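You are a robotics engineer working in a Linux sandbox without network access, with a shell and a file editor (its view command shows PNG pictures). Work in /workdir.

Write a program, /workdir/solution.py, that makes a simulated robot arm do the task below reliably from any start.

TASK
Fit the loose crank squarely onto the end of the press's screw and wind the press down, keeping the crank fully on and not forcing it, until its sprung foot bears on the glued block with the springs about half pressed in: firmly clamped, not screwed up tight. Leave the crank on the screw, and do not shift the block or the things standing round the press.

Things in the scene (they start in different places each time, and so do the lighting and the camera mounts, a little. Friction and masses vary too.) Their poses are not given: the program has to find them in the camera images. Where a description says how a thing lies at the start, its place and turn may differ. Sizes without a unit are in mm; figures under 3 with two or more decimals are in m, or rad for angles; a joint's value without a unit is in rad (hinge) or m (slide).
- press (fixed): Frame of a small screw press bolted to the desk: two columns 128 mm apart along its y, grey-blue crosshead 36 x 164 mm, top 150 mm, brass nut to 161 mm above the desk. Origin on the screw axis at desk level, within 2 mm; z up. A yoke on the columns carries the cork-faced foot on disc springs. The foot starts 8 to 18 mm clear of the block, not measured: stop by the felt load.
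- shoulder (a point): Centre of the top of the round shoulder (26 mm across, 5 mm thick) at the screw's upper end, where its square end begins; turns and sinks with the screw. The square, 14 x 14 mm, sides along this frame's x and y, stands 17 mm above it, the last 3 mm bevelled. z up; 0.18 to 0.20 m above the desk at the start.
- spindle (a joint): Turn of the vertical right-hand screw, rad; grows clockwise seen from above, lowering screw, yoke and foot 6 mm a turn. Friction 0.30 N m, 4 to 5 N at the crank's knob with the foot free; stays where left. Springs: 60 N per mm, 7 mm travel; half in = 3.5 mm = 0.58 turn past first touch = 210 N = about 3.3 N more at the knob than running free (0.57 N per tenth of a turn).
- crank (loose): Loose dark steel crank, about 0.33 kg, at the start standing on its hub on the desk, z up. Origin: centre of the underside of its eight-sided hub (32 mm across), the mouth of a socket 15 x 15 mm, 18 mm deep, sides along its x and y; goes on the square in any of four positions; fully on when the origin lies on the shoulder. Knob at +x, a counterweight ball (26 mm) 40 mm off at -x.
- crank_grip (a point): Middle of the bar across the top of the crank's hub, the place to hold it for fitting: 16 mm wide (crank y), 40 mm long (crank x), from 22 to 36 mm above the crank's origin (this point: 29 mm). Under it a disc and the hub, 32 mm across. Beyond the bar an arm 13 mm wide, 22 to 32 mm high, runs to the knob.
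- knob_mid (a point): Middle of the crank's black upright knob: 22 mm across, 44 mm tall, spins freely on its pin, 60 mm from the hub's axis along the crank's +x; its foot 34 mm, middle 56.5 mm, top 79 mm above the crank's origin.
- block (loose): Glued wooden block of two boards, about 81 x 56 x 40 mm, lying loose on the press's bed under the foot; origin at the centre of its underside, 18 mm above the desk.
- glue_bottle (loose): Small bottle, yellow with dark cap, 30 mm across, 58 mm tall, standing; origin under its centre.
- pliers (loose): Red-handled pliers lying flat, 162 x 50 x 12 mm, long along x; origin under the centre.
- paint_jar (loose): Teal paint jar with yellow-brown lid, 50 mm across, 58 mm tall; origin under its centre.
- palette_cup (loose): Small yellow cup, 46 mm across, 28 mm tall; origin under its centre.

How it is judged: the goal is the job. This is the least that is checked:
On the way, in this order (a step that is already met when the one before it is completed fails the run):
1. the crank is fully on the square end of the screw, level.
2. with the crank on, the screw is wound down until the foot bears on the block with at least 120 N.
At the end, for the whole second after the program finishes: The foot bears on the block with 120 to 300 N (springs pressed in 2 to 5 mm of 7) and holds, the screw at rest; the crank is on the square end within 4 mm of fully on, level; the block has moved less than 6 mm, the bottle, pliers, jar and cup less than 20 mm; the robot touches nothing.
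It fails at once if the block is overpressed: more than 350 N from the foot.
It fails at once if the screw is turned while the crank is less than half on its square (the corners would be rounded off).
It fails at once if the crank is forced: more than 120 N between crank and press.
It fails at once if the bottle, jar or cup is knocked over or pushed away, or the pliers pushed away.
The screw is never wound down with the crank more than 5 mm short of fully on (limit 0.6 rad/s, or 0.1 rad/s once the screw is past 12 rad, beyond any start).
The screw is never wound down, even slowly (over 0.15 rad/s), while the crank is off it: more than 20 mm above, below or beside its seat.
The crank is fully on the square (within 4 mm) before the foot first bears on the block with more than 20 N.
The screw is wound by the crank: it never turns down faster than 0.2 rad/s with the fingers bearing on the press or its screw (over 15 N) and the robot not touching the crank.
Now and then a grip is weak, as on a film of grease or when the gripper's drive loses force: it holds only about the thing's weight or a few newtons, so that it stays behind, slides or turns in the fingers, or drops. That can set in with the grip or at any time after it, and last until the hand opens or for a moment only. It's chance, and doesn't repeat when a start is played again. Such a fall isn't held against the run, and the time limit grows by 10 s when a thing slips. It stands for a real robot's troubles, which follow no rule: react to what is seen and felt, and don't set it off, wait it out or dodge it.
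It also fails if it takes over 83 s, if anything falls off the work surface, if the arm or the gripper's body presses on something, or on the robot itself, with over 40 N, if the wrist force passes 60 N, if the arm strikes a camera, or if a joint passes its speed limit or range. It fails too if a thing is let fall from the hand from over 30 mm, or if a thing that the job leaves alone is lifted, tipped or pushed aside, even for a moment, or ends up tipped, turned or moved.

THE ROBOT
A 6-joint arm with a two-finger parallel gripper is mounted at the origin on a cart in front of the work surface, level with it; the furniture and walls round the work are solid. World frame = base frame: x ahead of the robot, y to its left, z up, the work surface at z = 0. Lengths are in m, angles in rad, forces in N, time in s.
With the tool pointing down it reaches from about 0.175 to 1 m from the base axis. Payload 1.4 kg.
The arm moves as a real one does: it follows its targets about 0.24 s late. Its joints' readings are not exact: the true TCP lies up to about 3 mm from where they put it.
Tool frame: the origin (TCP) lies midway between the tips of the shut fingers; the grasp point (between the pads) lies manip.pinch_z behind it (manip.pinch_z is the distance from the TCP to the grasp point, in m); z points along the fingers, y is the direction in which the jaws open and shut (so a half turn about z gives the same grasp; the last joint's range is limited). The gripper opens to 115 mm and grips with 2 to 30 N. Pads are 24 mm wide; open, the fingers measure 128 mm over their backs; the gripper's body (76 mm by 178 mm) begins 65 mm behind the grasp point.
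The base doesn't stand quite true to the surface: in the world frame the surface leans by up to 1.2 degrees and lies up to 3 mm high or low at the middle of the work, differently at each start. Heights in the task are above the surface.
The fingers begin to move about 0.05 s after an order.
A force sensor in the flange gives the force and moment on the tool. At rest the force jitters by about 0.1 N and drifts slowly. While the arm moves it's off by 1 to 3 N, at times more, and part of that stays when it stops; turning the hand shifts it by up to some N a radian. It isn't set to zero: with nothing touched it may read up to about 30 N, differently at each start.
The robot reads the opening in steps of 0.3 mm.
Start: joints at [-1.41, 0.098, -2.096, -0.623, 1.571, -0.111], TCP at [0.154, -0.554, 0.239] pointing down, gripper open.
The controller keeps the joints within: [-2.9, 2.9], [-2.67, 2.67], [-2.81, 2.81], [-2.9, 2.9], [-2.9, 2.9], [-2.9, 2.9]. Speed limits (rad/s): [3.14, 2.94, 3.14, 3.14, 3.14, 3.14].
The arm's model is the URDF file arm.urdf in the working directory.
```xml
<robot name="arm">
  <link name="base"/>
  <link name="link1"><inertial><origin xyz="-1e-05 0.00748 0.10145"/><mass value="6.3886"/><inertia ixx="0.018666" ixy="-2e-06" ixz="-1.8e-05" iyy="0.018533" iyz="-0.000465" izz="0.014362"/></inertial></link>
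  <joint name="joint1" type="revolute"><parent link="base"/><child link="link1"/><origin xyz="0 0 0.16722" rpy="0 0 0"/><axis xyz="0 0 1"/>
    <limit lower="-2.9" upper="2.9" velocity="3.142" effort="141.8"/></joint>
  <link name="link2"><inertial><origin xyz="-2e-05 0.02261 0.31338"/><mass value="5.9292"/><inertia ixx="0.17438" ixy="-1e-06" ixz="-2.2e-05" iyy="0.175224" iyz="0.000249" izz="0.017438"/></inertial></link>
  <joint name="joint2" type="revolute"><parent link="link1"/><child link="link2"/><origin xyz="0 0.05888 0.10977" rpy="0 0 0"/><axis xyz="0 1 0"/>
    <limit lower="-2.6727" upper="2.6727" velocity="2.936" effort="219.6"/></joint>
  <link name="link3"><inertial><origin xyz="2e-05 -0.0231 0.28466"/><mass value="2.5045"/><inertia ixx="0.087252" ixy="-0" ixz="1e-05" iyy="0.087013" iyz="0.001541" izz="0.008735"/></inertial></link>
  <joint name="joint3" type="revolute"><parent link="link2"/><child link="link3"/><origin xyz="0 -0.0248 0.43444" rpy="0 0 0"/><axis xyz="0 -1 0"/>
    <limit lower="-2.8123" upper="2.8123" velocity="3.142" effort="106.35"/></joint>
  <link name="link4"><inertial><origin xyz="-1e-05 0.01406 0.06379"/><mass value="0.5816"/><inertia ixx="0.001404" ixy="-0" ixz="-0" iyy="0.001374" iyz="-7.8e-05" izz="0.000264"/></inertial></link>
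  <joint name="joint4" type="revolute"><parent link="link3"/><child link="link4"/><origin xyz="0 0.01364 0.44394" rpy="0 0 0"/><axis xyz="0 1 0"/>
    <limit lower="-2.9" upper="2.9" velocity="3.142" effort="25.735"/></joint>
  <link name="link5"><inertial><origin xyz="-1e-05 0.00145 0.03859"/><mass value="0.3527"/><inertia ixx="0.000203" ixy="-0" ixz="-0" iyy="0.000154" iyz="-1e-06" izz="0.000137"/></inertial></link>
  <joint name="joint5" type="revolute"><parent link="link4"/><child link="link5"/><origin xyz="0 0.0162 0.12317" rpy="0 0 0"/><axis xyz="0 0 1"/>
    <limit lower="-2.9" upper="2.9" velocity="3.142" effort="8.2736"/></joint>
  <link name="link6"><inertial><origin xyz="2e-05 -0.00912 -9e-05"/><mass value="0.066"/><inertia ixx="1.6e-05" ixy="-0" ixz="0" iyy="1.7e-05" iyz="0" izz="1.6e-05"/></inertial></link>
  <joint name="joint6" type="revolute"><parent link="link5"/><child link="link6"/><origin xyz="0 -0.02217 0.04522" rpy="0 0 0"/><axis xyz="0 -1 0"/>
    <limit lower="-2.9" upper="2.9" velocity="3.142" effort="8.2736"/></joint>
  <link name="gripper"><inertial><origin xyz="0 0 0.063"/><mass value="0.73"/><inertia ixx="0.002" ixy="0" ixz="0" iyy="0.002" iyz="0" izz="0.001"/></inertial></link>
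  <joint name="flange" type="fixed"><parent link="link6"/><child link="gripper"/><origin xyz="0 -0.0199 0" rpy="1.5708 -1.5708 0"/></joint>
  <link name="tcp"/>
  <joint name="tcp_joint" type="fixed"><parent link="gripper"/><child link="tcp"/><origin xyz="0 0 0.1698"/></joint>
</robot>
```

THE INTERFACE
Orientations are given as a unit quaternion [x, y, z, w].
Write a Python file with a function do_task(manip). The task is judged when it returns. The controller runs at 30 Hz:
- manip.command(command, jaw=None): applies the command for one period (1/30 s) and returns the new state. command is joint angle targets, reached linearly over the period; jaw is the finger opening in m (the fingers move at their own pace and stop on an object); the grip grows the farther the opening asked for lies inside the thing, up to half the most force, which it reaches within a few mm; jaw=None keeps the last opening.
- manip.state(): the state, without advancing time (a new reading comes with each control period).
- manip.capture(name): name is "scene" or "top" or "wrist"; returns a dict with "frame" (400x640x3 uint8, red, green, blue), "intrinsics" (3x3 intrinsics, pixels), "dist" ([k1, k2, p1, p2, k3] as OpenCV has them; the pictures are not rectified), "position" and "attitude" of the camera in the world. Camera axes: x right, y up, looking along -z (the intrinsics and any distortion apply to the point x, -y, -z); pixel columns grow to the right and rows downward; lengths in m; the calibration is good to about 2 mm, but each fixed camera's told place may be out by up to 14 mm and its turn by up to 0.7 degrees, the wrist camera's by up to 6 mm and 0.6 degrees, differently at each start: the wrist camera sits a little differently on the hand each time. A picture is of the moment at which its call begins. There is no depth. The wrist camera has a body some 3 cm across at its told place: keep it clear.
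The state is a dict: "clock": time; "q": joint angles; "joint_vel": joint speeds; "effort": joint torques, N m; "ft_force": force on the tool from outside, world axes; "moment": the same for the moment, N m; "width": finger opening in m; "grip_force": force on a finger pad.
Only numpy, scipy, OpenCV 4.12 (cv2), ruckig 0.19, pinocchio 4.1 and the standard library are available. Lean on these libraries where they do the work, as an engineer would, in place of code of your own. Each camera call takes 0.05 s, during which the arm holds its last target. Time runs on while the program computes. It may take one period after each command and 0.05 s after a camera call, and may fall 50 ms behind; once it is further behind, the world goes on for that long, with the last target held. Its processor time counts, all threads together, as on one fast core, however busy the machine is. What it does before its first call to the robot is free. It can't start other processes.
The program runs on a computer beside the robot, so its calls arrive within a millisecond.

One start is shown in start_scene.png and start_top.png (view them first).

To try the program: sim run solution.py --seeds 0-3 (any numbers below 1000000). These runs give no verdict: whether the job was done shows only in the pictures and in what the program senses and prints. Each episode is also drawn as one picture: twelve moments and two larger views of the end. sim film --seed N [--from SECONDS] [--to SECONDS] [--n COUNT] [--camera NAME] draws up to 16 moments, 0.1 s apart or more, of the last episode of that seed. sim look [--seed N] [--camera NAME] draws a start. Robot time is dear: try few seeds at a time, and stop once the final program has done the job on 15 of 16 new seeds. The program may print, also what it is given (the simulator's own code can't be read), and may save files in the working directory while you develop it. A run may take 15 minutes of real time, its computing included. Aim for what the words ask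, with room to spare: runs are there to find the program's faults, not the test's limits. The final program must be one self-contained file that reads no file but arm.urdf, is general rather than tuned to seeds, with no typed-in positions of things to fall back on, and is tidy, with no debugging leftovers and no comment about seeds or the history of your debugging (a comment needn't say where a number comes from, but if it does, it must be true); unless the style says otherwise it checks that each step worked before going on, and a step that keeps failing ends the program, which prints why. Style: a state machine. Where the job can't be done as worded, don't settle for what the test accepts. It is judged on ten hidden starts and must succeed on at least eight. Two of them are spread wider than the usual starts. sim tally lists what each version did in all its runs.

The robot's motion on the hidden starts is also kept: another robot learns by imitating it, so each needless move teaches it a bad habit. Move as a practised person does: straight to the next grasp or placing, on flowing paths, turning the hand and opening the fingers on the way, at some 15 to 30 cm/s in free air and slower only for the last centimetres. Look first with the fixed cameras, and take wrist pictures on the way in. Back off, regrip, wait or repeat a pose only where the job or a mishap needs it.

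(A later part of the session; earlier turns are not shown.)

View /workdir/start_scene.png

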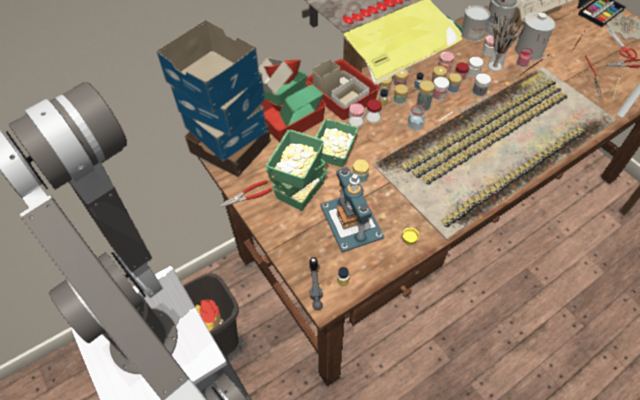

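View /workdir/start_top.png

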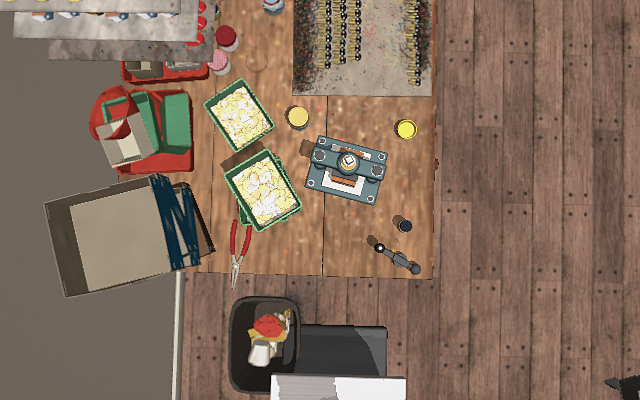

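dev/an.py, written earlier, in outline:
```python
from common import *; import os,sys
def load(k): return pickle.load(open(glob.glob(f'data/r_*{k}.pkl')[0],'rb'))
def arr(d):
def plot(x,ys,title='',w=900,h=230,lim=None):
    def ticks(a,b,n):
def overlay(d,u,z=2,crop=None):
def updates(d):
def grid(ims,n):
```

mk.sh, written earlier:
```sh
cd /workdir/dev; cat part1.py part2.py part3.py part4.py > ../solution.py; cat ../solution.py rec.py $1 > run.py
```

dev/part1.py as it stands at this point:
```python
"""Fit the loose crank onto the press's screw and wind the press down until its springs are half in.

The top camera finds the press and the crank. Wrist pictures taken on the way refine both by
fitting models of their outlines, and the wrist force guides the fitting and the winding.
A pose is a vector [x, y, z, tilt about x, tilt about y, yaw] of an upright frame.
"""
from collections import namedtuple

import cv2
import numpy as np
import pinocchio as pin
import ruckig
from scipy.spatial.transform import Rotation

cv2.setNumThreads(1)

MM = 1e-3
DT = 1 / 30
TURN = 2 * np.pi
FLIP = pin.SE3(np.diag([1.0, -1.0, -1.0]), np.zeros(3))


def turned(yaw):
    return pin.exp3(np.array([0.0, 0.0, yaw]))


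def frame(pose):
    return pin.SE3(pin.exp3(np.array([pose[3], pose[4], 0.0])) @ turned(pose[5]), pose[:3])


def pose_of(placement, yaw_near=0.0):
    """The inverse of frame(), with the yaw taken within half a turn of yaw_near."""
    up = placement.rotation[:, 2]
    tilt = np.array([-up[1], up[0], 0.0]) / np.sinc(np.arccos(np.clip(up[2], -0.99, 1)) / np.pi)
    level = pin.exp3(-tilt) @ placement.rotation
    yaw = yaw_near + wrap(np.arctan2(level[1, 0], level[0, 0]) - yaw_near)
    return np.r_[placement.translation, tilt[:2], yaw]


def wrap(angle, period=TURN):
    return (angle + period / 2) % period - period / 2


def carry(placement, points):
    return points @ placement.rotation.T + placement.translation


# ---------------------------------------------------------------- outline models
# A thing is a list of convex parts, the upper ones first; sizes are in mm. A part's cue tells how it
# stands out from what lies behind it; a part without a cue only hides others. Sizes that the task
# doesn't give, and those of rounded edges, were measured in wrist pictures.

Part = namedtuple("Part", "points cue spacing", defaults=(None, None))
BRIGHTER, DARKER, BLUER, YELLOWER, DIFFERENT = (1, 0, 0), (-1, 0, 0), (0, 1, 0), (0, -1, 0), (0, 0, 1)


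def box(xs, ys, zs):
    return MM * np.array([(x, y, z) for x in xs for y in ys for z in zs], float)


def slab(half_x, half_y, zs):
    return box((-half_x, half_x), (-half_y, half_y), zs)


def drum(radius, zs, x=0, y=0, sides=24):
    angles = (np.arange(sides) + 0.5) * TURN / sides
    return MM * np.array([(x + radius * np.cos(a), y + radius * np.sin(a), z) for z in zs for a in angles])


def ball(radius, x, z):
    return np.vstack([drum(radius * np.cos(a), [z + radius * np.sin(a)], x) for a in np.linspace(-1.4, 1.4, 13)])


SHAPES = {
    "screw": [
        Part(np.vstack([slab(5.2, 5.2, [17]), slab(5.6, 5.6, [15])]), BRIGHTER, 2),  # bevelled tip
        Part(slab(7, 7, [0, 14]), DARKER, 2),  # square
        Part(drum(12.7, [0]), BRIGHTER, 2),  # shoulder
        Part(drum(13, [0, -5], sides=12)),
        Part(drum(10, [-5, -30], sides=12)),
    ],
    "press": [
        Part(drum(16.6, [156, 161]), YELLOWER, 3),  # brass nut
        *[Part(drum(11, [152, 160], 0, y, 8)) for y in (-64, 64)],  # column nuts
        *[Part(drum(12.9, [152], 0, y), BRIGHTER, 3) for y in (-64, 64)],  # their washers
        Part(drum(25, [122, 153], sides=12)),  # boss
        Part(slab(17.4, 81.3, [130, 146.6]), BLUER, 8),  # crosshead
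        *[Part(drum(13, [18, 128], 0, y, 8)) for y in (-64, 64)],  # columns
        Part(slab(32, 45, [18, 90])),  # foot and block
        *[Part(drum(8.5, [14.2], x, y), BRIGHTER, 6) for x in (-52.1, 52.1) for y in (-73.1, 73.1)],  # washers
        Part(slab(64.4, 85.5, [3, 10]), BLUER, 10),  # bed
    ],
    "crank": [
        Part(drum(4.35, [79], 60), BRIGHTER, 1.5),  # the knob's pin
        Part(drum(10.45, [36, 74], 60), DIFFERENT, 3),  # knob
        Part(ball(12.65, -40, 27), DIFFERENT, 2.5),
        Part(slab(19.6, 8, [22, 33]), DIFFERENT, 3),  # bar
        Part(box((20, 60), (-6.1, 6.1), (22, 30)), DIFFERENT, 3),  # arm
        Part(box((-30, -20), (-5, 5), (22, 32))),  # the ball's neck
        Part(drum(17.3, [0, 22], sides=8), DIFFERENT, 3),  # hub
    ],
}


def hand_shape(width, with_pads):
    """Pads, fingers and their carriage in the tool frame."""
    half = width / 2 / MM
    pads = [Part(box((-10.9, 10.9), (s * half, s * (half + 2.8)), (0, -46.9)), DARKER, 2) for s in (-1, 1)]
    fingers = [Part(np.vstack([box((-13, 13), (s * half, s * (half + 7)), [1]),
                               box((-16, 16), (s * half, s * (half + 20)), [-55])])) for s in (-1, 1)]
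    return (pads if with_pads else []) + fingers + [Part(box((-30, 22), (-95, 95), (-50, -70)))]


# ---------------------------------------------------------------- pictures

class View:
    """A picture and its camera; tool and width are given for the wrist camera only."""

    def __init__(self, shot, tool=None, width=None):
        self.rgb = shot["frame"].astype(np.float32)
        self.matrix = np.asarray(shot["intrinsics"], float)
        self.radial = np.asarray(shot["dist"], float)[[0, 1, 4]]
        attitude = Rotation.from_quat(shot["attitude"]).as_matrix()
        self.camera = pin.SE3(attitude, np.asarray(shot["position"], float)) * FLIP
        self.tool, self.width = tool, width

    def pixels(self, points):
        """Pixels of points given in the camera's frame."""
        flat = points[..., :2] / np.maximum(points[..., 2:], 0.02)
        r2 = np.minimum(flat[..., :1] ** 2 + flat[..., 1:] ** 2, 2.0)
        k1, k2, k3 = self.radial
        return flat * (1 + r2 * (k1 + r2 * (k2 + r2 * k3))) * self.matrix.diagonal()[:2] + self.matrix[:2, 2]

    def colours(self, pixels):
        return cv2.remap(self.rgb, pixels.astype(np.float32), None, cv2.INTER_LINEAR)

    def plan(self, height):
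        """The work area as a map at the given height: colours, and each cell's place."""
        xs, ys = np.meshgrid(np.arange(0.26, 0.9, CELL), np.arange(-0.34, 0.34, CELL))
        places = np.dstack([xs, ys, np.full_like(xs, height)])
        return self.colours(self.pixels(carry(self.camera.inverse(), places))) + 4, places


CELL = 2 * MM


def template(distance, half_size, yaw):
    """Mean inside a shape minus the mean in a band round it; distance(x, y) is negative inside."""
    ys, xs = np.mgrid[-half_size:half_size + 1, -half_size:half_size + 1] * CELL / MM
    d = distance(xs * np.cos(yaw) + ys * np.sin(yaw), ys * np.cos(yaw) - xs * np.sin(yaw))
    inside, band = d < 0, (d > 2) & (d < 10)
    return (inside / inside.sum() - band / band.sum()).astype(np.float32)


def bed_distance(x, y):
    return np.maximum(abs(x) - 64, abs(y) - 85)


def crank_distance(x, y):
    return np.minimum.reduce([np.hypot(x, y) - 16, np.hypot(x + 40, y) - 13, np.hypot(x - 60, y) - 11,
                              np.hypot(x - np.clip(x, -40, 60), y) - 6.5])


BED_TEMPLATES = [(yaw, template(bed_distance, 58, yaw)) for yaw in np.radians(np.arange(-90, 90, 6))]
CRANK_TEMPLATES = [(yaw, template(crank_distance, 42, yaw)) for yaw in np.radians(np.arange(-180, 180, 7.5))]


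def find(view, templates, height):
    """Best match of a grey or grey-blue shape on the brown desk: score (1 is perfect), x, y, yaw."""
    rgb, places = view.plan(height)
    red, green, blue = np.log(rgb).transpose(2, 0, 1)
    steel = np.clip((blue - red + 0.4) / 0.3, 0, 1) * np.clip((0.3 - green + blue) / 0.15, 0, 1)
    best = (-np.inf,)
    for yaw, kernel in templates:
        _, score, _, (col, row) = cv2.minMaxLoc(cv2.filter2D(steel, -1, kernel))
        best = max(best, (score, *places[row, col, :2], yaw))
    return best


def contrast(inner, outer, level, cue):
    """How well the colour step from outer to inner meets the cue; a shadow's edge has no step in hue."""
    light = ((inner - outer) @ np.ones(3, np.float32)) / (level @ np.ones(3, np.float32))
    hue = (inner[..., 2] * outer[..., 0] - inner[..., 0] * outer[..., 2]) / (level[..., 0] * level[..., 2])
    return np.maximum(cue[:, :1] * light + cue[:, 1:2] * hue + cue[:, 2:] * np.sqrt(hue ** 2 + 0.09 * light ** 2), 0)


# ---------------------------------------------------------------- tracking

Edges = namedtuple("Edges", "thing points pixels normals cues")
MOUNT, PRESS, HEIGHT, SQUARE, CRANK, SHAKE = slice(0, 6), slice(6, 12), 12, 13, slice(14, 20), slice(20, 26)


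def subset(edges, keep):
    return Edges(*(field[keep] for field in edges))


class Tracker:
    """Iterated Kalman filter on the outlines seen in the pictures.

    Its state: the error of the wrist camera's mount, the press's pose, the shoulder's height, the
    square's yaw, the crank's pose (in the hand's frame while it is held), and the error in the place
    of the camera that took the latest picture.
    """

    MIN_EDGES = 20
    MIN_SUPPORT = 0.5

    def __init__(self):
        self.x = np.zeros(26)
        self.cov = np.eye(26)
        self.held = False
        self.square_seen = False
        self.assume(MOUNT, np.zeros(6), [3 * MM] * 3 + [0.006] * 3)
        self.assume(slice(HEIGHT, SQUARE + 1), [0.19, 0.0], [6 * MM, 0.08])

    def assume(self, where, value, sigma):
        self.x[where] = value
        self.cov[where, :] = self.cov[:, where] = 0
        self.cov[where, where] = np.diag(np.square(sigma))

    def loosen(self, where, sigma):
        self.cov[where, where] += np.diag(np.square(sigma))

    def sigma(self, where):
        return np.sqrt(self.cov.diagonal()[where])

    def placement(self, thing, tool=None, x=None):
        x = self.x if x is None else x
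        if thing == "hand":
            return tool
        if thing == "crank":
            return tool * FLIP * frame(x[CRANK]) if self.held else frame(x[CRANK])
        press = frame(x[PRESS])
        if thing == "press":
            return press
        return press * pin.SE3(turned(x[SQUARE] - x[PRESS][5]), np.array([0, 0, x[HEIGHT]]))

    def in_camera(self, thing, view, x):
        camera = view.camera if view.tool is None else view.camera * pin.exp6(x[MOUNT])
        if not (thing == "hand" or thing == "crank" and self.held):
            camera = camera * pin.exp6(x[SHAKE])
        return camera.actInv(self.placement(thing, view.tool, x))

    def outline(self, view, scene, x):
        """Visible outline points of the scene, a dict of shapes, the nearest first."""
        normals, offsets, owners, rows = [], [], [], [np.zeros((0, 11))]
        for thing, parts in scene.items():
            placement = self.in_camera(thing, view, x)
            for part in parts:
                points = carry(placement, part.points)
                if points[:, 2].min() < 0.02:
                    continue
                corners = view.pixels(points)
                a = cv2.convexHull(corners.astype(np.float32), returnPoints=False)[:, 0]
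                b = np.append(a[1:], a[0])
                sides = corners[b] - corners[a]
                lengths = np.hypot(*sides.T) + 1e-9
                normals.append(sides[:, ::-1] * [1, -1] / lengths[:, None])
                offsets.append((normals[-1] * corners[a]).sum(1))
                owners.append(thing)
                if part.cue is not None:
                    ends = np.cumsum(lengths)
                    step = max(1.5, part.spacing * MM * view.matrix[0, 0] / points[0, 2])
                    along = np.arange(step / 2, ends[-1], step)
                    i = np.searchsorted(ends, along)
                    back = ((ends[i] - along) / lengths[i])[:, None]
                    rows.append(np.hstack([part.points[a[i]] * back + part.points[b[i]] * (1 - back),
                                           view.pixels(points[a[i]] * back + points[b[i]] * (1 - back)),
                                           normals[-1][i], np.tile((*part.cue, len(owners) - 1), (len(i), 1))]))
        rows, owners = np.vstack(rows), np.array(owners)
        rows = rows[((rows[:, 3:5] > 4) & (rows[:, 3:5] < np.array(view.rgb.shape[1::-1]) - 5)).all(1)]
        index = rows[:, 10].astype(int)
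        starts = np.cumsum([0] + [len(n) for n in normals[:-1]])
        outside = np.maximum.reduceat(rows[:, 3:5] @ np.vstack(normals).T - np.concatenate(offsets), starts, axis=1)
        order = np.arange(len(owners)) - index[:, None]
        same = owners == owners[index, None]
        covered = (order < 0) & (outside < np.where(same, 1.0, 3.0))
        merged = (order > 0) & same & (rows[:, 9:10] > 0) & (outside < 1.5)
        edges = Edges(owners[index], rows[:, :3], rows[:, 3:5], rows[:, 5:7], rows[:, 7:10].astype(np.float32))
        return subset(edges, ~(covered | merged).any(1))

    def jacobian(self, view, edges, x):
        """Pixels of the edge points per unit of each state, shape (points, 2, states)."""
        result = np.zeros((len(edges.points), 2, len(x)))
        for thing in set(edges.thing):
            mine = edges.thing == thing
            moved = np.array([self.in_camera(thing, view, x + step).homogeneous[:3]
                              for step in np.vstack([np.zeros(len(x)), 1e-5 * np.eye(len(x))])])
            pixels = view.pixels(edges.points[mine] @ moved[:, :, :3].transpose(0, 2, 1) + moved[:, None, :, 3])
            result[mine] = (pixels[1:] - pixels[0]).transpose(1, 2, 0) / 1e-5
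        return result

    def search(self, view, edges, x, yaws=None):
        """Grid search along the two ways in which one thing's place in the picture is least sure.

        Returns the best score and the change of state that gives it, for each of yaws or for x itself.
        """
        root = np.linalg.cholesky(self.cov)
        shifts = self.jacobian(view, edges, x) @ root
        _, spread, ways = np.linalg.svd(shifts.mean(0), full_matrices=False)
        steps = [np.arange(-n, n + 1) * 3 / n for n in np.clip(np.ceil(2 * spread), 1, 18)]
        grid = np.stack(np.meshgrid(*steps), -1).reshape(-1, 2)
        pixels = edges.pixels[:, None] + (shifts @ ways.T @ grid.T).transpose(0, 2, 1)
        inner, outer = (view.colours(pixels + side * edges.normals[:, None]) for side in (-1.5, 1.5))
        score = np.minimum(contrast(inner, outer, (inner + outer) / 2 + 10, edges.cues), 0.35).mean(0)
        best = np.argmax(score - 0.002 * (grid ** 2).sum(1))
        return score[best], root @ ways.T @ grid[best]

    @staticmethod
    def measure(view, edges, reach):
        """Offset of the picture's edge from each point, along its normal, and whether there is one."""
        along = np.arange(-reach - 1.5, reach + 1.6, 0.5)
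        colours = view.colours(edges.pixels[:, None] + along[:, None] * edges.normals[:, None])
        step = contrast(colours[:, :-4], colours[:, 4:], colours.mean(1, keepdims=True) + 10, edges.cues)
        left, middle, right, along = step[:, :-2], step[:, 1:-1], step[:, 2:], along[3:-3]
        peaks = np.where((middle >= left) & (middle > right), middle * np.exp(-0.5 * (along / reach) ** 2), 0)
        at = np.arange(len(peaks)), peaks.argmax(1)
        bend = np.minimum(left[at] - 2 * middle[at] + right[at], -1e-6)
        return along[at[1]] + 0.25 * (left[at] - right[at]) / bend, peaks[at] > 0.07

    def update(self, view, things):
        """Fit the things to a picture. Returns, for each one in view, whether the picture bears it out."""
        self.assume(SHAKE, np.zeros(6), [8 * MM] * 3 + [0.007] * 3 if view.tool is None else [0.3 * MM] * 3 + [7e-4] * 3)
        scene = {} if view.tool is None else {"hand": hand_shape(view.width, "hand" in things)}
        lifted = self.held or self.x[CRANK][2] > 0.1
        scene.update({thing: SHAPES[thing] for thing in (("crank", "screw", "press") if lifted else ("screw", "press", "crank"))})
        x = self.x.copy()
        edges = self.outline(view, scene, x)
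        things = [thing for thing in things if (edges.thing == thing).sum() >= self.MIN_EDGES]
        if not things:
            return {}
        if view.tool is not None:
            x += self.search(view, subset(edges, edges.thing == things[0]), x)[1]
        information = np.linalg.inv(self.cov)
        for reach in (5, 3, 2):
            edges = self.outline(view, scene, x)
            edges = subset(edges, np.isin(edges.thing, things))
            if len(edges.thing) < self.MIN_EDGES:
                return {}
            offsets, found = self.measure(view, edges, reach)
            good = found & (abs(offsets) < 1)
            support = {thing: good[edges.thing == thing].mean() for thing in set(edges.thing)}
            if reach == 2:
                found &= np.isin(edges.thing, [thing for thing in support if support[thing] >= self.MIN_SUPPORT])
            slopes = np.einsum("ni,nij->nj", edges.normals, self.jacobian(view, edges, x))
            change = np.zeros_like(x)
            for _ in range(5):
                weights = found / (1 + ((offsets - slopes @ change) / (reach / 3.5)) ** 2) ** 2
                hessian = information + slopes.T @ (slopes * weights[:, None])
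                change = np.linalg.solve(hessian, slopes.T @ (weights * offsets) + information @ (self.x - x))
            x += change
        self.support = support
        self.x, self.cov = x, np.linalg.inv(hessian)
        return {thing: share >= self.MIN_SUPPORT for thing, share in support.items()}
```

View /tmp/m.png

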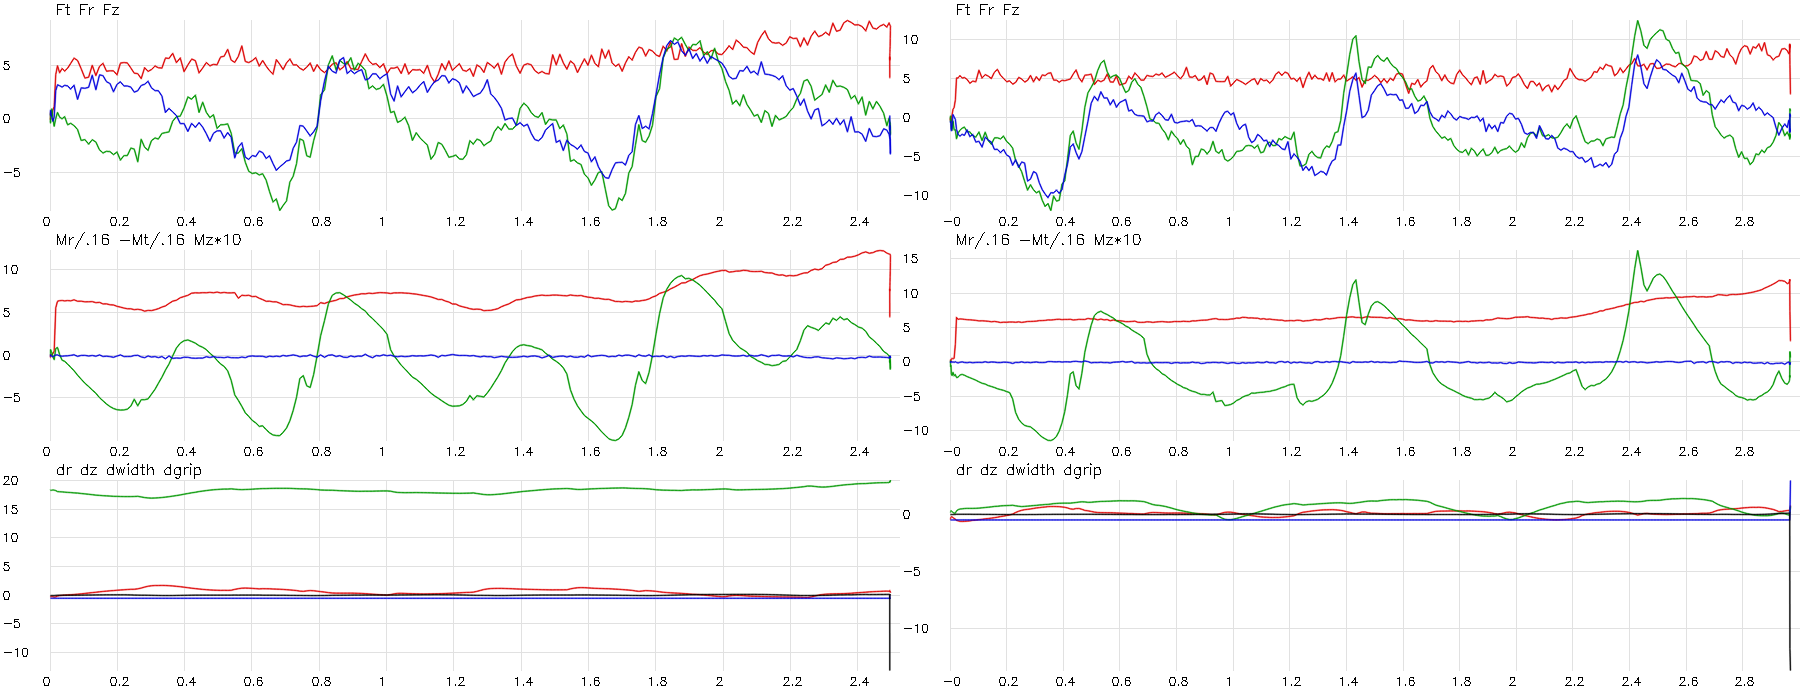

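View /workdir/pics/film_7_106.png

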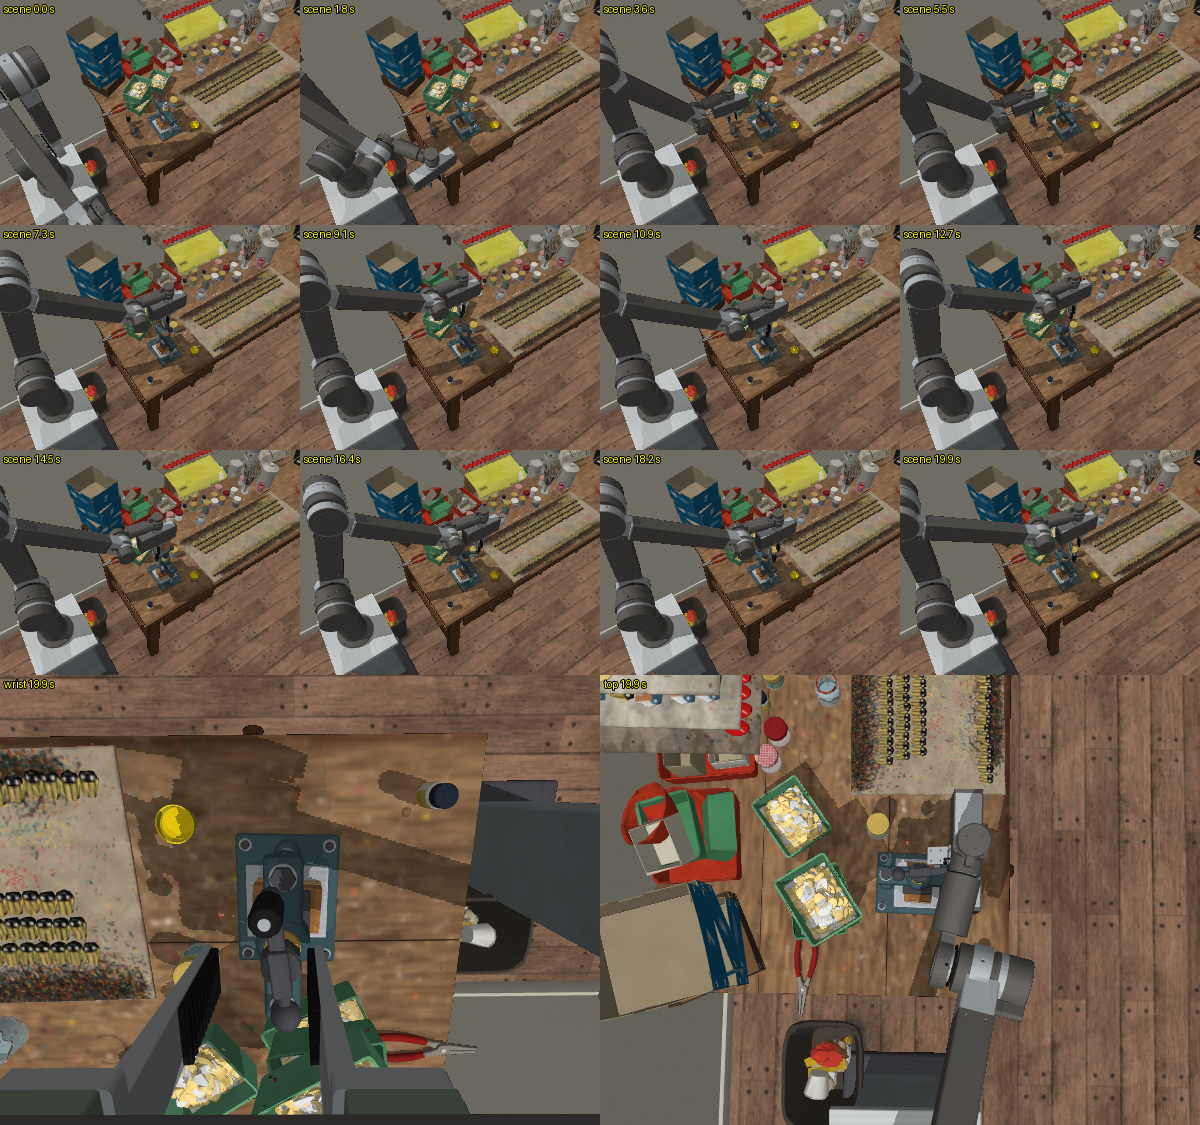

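```bash
cd /workdir/dev; python - <<'E'
s=open('part1.py').read()
s=s.replace("for reach in (5, 3, 2):","for reach in (10, 7, 5, 3, 2) if \"hand\" in things else (5, 3, 2):")
open('part1.py','w').write(s)
E
sh mk.sh; cat >> an.py <<'E'
def mkview(c): return View(c,forward(c['s']['q']),c['s']['width']) if c['name']=='wrist' else View(c)
E
python - <<'E'
from an import *
for f in glob.glob('data/p[01]*pkl')+glob.glob('data/r_*pkl'):
    d=pickle.load(open(f,'rb')); c=dict(d['wrist'],s=d['s'],name='wrist') if 'wrist' in d else [c for c in d['pics'] if c['name']=='wrist'][0]
    T=Tracker(); T.update(mkview(c),['hand']); print(f,T.support,T.x[:6]*1e3,T.sigma(MOUNT)*1e3)
for k in ('1562','1607'):
    d=load(k); T=Tracker(); A=arr(d)
    for i,u in enumerate(d['upd'][:17]):
        v=mkview(d['pics'][u['pic']]); b=u['before']
        if i==1: T.assume(PRESS,b[0][PRESS],np.sqrt(b[1].diagonal()[PRESS])); T.assume(CRANK,b[0][CRANK],np.sqrt(b[1].diagonal()[CRANK]))
        if i==2: T.x[SQUARE]=b[0][SQUARE]
        if b[2] and not T.held:
            j=np.where(A['grip_force']>10)[0][0]; h=pose_of((forward(A['q'][j])*FLIP).actInv(T.placement('crank')),b[0][19]); print('desk',T.x[CRANK]*1e3,T.x[PRESS]*1e3,'held',h*1e3); h[[1,5]]=0,b[0][19]
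            T.held=True; T.assume(CRANK,h,[1e-3,.5e-3,.3e-3,.008,.003,.02])
        T.loosen(PRESS,[.1*MM]*3+[2e-4]*3); T.update(v,u['things'])
        if T.held:
            e=T.outline(v,{'hand':hand_shape(v.width,0),'crank':SHAPES['crank']},T.x); off,ok=T.measure(v,e,2); ok&=abs(off)<1
            P=e.points*1e3; parts=dict(ball=P[:,0]<-26,pin=P[:,2]>78,knob=(P[:,2]>35)&(P[:,2]<78)&(P[:,0]>40),hub=(abs(P[:,0])<18)&(P[:,2]<22.1),arm=(P[:,0]>20)&(P[:,2]<31))
            print(i,T.x[CRANK]*1e3,{k:(int((m&ok).sum()),round(float(off[m&ok].mean()),2)) for k,m in parts.items() if (m&ok).any()})
    print(T.x[:14]*1e3)
    for j in np.where((A['clock']>7.4)&(A['clock']<7.8))[0][::3]: print(A['clock'][j],pose_of(T.placement('screw').actInv(T.placement('crank',forward(A['q'][j]))))*1e3,A['ft_force'][j])
d=load('1607'); grid([overlay(d,d['upd'][i])[:,160:1120] for i in (7,14,16,18)],2)
E
```

View /tmp/m.png

```text
data/p1_21801543.pkl {np.str_('hand'): np.float64(0.9689922480620154)} [-1.63  1.17  4.55 -0.79  4.25 -1.21] [0.51 0.57 0.21 4.   2.98 1.81]
data/p0_2177335.pkl {np.str_('hand'): np.float64(0.9076923076923077)} [-2.68 -2.21  3.2   1.66  4.42  4.92] [0.53 0.59 0.22 4.16 3.05 1.92]
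data/p1_21801496.pkl {np.str_('hand'): np.float64(0.9296875)} [-2.81 -0.97  1.39  0.66 -1.27 -2.41] [0.53 0.6  0.22 4.15 3.05 1.91]
data/p0_2177330.pkl {np.str_('hand'): np.float64(0.9457364341085271)} [ 3.41 -1.09  2.58  1.4   2.45  2.17] [0.51 0.59 0.23 4.12 2.94 1.88]
data/r_21881607.pkl {np.str_('hand'): np.float64(0.9689922480620154)} [ 1.61 -2.    2.88 -0.66 -2.33 -1.24] [0.51 0.59 0.22 4.13 2.93 1.85]
data/r_21881562.pkl {np.str_('hand'): np.float64(0.9689922480620154)} [-1.59  1.2   4.54 -0.61  4.12 -1.12] [0.51 0.57 0.21 4.   2.98 1.8 ]
desk [ 458.61   33.92   -1.22    1.92  -10.98 1441.01] [628.54 -17.91  -0.21  11.23 -17.42 -29.38] held [   0.26   -0.23  -28.32   -0.38   -0.89 3139.15]
7 [   0.49    0.02  -28.26   -0.45   -1.02 3139.72] {'ball': (28, 0.27), 'hub': (10, 0.12)}
8 [   0.5     0.03  -28.21   -0.47   -1.18 3139.13] {'ball': (28, 0.22), 'hub': (10, 0.04)}
9 [   0.48    0.    -28.18   -0.57   -1.51 3139.19] {'ball': (28, 0.11), 'hub': (10, 0.13)}
10 [   0.47   -0.    -28.14   -0.74   -1.8  3139.18] {'ball': (28, 0.18), 'hub': (10, 0.08)}
11 [   0.48   -0.01  -28.09   -0.87   -2.08 3139.16] {'ball': (28, 0.17), 'hub': (10, 0.06)}
12 [   0.49   -0.02  -28.05   -1.03   -2.38 3139.27] {'ball': (28, 0.16), 'hub': (9, 0.03)}
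13 [   0.5    -0.01  -28.02   -1.27   -2.58 3139.17] {'ball': (27, 0.16), 'hub': (10, 0.06)}
14 [   0.51   -0.01  -28.02   -1.28   -2.63 3139.36] {'ball': (14, 0.41), 'hub': (2, 0.53)}
15 [   0.52    0.    -28.02   -1.29   -2.71 3139.55] {'ball': (12, -0.01), 'hub': (2, 0.58)}
16 [   0.53    0.01  -28.03   -1.32   -2.72 3139.79] {'ball': (12, -0.2), 'hub': (1, 0.64)}
[ -2.39   0.64   4.59  -3.88   8.24  -3.77 628.55 -17.49  -0.12  10.49 -16.84 -28.56 190.57 -19.94]
7.4333 [   1.09    0.36   19.09    3.32   -3.23 1571.28] [ 1.57 -1.42 -1.15]
7.5333 [   1.82    0.44   16.89    2.1    -3.41 1571.87] [-2.99 -1.46  0.15]
7.6333 [   1.47    0.7    14.46    2.42   -1.76 1572.09] [ 1.58 -2.27  1.38]
7.7833 [   1.63    0.72   15.49    2.41   -2.48 1572.12] [ 2.02 -2.07  0.81]
desk [ 429.94  -94.93   -0.79    3.88    7.   -712.96] [ 609.79  -95.38   -2.27    4.81   10.09 -266.16] held [ -0.2   -0.48 -25.2   -0.05   1.94  -1.22]
7 [ -0.36  -0.06 -25.18  -3.93   1.63  -0.12] {'pin': (15, -0.4), 'knob': (23, 0.13), 'hub': (8, 0.13), 'arm': (11, 0.52)}
8 [ -0.35  -0.1  -25.19  -5.15   1.54  -1.01] {'pin': (13, -0.32), 'knob': (21, 0.15), 'hub': (6, 0.21), 'arm': (11, 0.46)}
9 [ -0.35  -0.11 -25.2   -5.79   1.39  -1.6 ] {'pin': (14, -0.36), 'knob': (22, 0.11), 'hub': (6, 0.27), 'arm': (11, 0.38)}
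10 [ -0.35  -0.12 -25.2   -6.19   1.36  -1.86] {'pin': (13, -0.32), 'knob': (19, 0.07), 'hub': (5, 0.14), 'arm': (10, 0.35)}
11 [ -0.34  -0.12 -25.22  -6.59   1.21  -2.44] {'pin': (13, -0.34), 'knob': (21, 0.16), 'hub': (6, 0.49), 'arm': (11, 0.41)}
12 [ -0.34  -0.12 -25.23  -6.9    1.19  -2.92] {'pin': (14, -0.42), 'knob': (20, 0.08), 'hub': (7, 0.35), 'arm': (9, 0.25)}
13 [ -0.33  -0.11 -25.24  -6.96   1.04  -3.03] {'pin': (15, -0.45), 'knob': (18, 0.09), 'hub': (8, 0.36), 'arm': (10, 0.3)}
14 [ -0.33  -0.11 -25.25  -6.9    0.95  -2.54] {'pin': (14, -0.41), 'knob': (19, 0.11), 'hub': (8, 0.33), 'arm': (11, 0.39)}
15 [ -0.32  -0.11 -25.26  -7.04   0.89  -2.13] {'pin': (14, -0.4), 'knob': (18, 0.2), 'hub': (8, 0.32), 'arm': (9, 0.36)}
16 [ -0.32  -0.1  -25.28  -6.94   0.84  -1.77] {'pin': (14, -0.41), 'knob': (20, -0.04), 'hub': (6, 0.38), 'arm': (8, 0.41)}
[   1.65   -2.77    3.11   -5.65   -3.23   -3.2   609.87  -95.09   -1.54    5.88    8.31 -265.33  191.81  952.86]
7.425 [    0.25    -0.24     8.16     0.68    -0.42 -1572.59] [ 1.08 -5.84  4.28]
7.525 [    0.26    -0.3      5.65     0.66    -0.41 -1572.71] [ 1.73 -5.66  4.18]
7.625 [    0.24    -0.29     3.09     0.77    -0.38 -1572.78] [ 1.44 -6.07  3.91]
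7.725 [    0.24    -0.3      0.56     0.81    -0.36 -1572.82] [ 1.87 -6.13  4.74]
```

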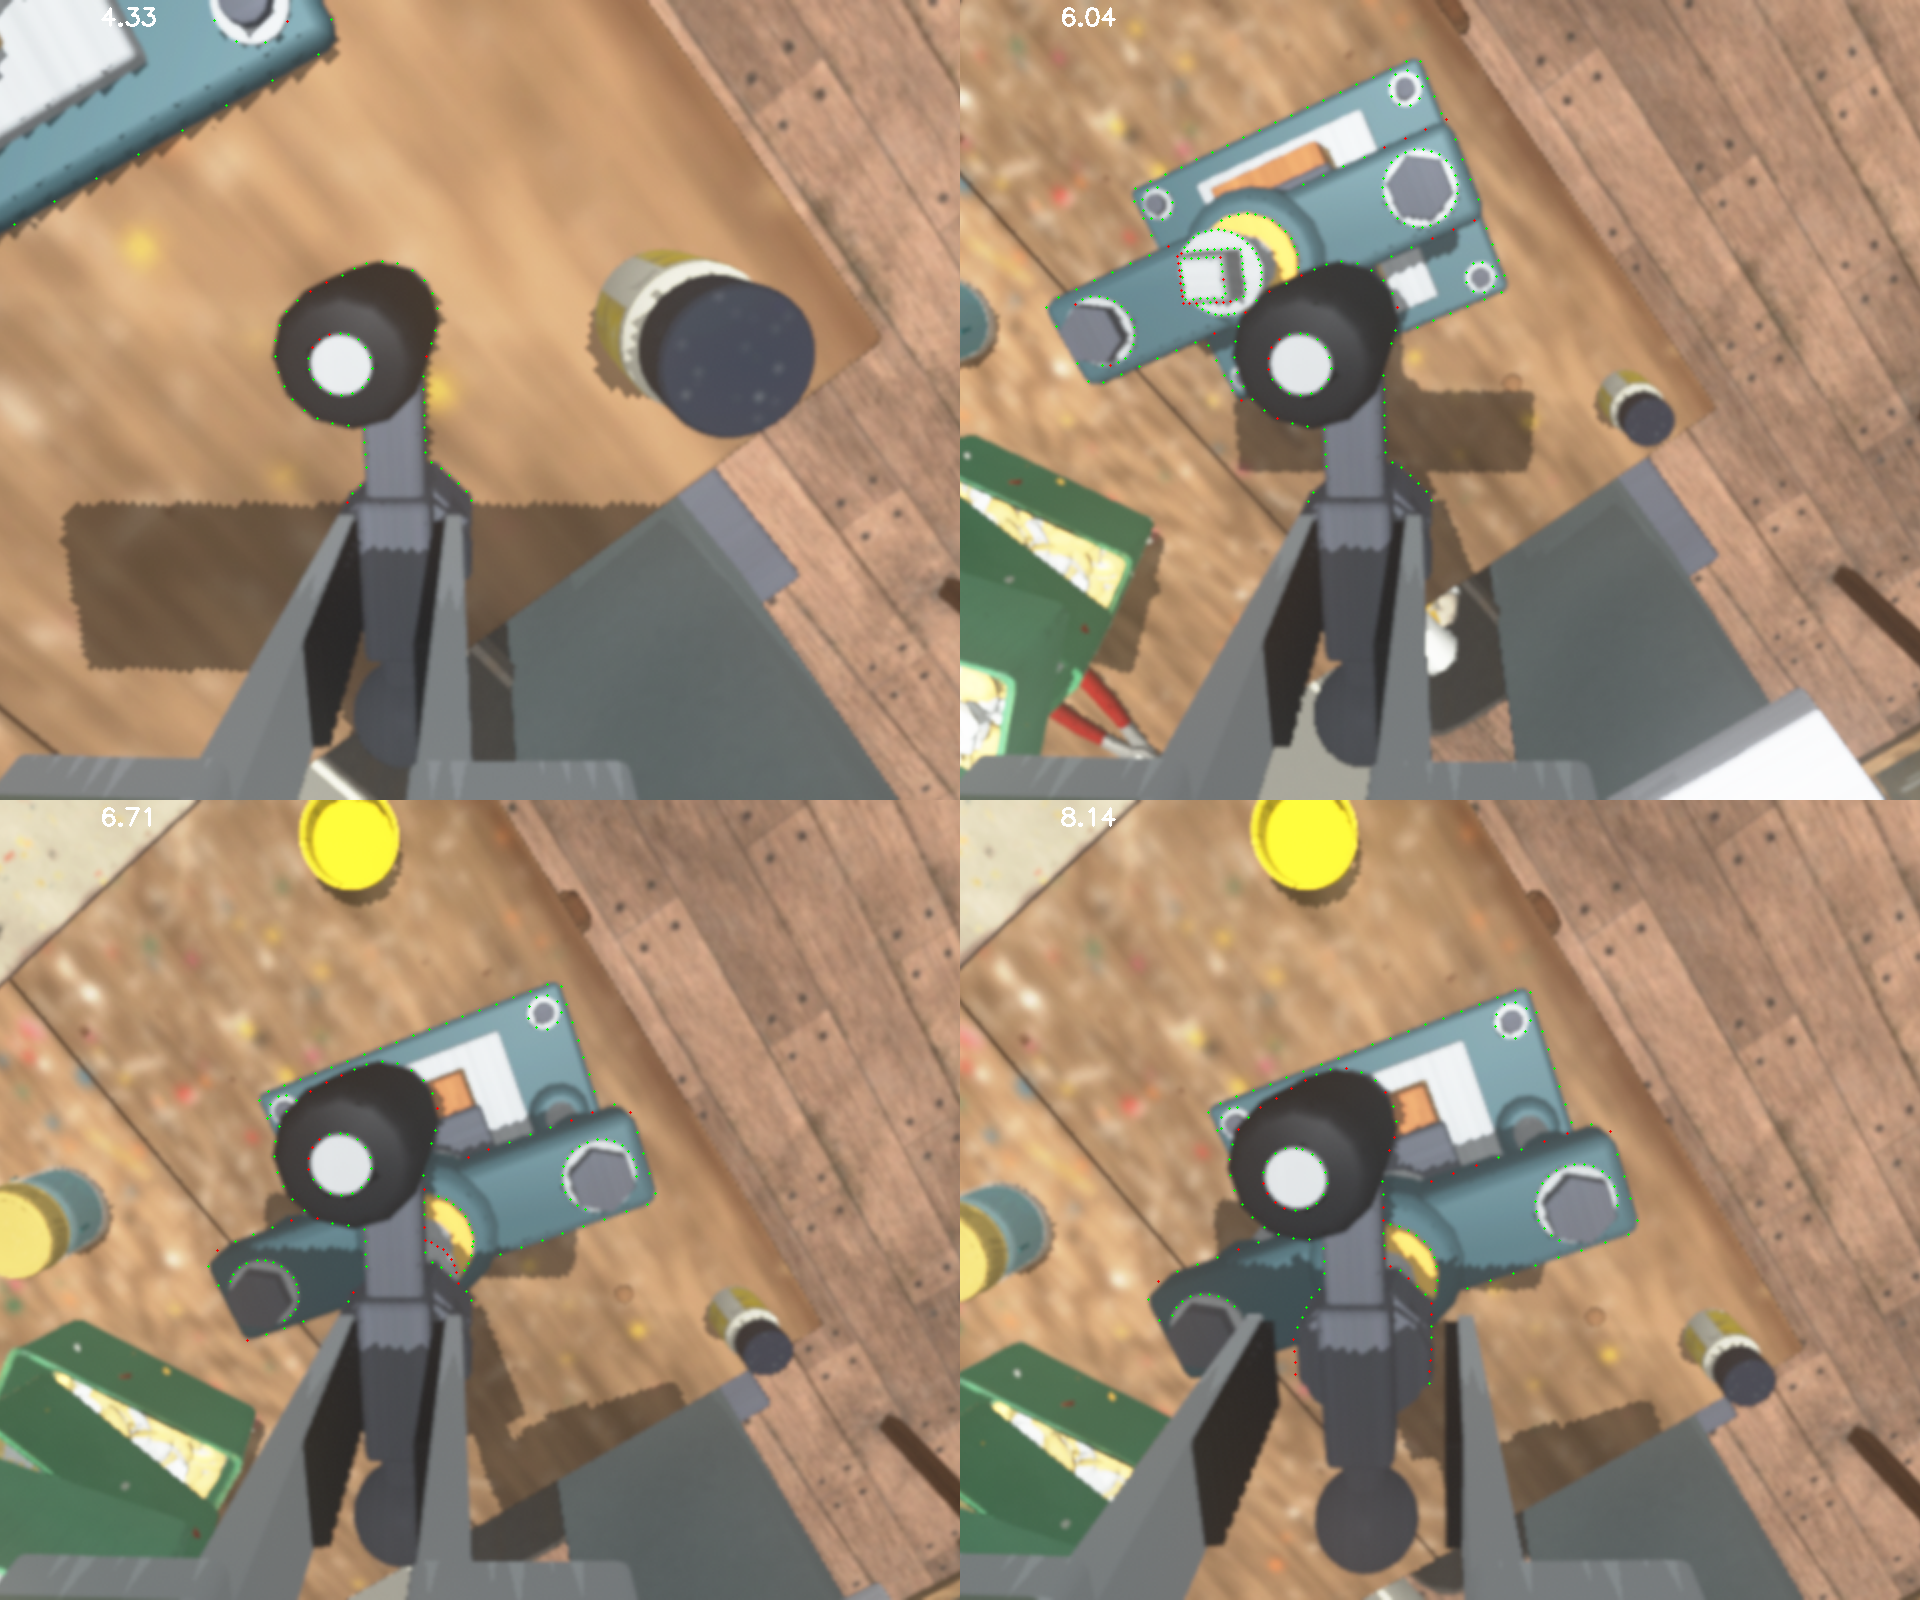

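```bash
cd /workdir/dev; python - <<'E'
from an import *
ims=[]
for k,turns in (('1562',2.4934),('1607',2.9709)):
    d=load(k); T=Tracker(); A=arr(d)
    for i,u in enumerate(d['upd']):
        v=mkview(d['pics'][u['pic']]); b=u['before']
        if i==1: T.assume(PRESS,b[0][PRESS],np.sqrt(b[1].diagonal()[PRESS])); T.assume(CRANK,b[0][CRANK],np.sqrt(b[1].diagonal()[CRANK]))
        if i==2: T.x[SQUARE]=b[0][SQUARE]
        if b[2] and not T.held:
            j=np.where(A['grip_force']>10)[0][0]; h=pose_of((forward(A['q'][j])*FLIP).actInv(T.placement('crank')),b[0][19]); h[[1,5]]=0,b[0][19]
            T.held=True; T.assume(CRANK,h,[1e-3,.5e-3,.3e-3,.008,.003,.02])
        th=u['things']
        if i>=17:
            if i==17: T.held=False; dy=b[0][19]-T.x[SQUARE]
            if i==19: T.x[HEIGHT]-=turns*.006; T.x[SQUARE]-=turns*TURN
            p=pose_of(T.placement('screw')); p[5]=T.x[SQUARE]+dy; T.assume(CRANK,p,[2e-3,2e-3,5e-3,.03,.03,.05])
        T.loosen(PRESS,[.1*MM]*3+[2e-4]*3); T.update(v,th)
        if i>=17:
            print(i,T.support,pose_of(T.placement('screw').actInv(T.placement('crank')))*1e3,T.sigma(CRANK)*1e3)
            ims.append(overlay(d,dict(u,x=T.x.copy(),held=False))[:,320:960])
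grid(ims,3)
E
```

View /tmp/m.png

```text
17 {np.str_('crank'): np.float64(0.7884615384615384), np.str_('press'): np.float64(0.9147286821705426)} [  -0.45   -0.56    2.22  -19.29   -3.19 1587.24] [ 0.44  0.56  1.22 13.96 22.82 12.21]
18 {np.str_('crank'): np.float64(0.8166666666666667), np.str_('press'): np.float64(0.9069767441860465)} [  -0.42   -0.47    0.68   -5.72   -6.1  1555.45] [ 0.4   0.52  1.1  13.29 17.38  7.15]
19 {np.str_('crank'): np.float64(0.8115942028985508), np.str_('press'): np.float64(0.9074074074074074)} [   0.17   -0.37   -0.26    1.86   -7.24 1641.58] [ 0.43  1.05  2.37  6.42 10.24 12.03]
17 {np.str_('crank'): np.float64(0.7936507936507936), np.str_('press'): np.float64(0.8981481481481481)} [    0.72    -0.42    -0.5    -11.3      6.84 -1571.07] [0.39 0.38 0.87 5.42 4.88 8.2 ]
18 {np.str_('crank'): np.float64(0.72), np.str_('press'): np.float64(0.9158878504672897)} [   -0.09    -0.07     0.11    -3.38     6.75 -1559.83] [0.37 0.32 0.8  5.31 4.75 6.87]
19 {np.str_('crank'): np.float64(0.864406779661017), np.str_('press'): np.float64(0.8762886597938144)} [    0.68    -0.47     1.7     -9.16    17.4  -1460.1 ] [ 0.89  0.82  2.29 11.43  6.39 17.97]
```

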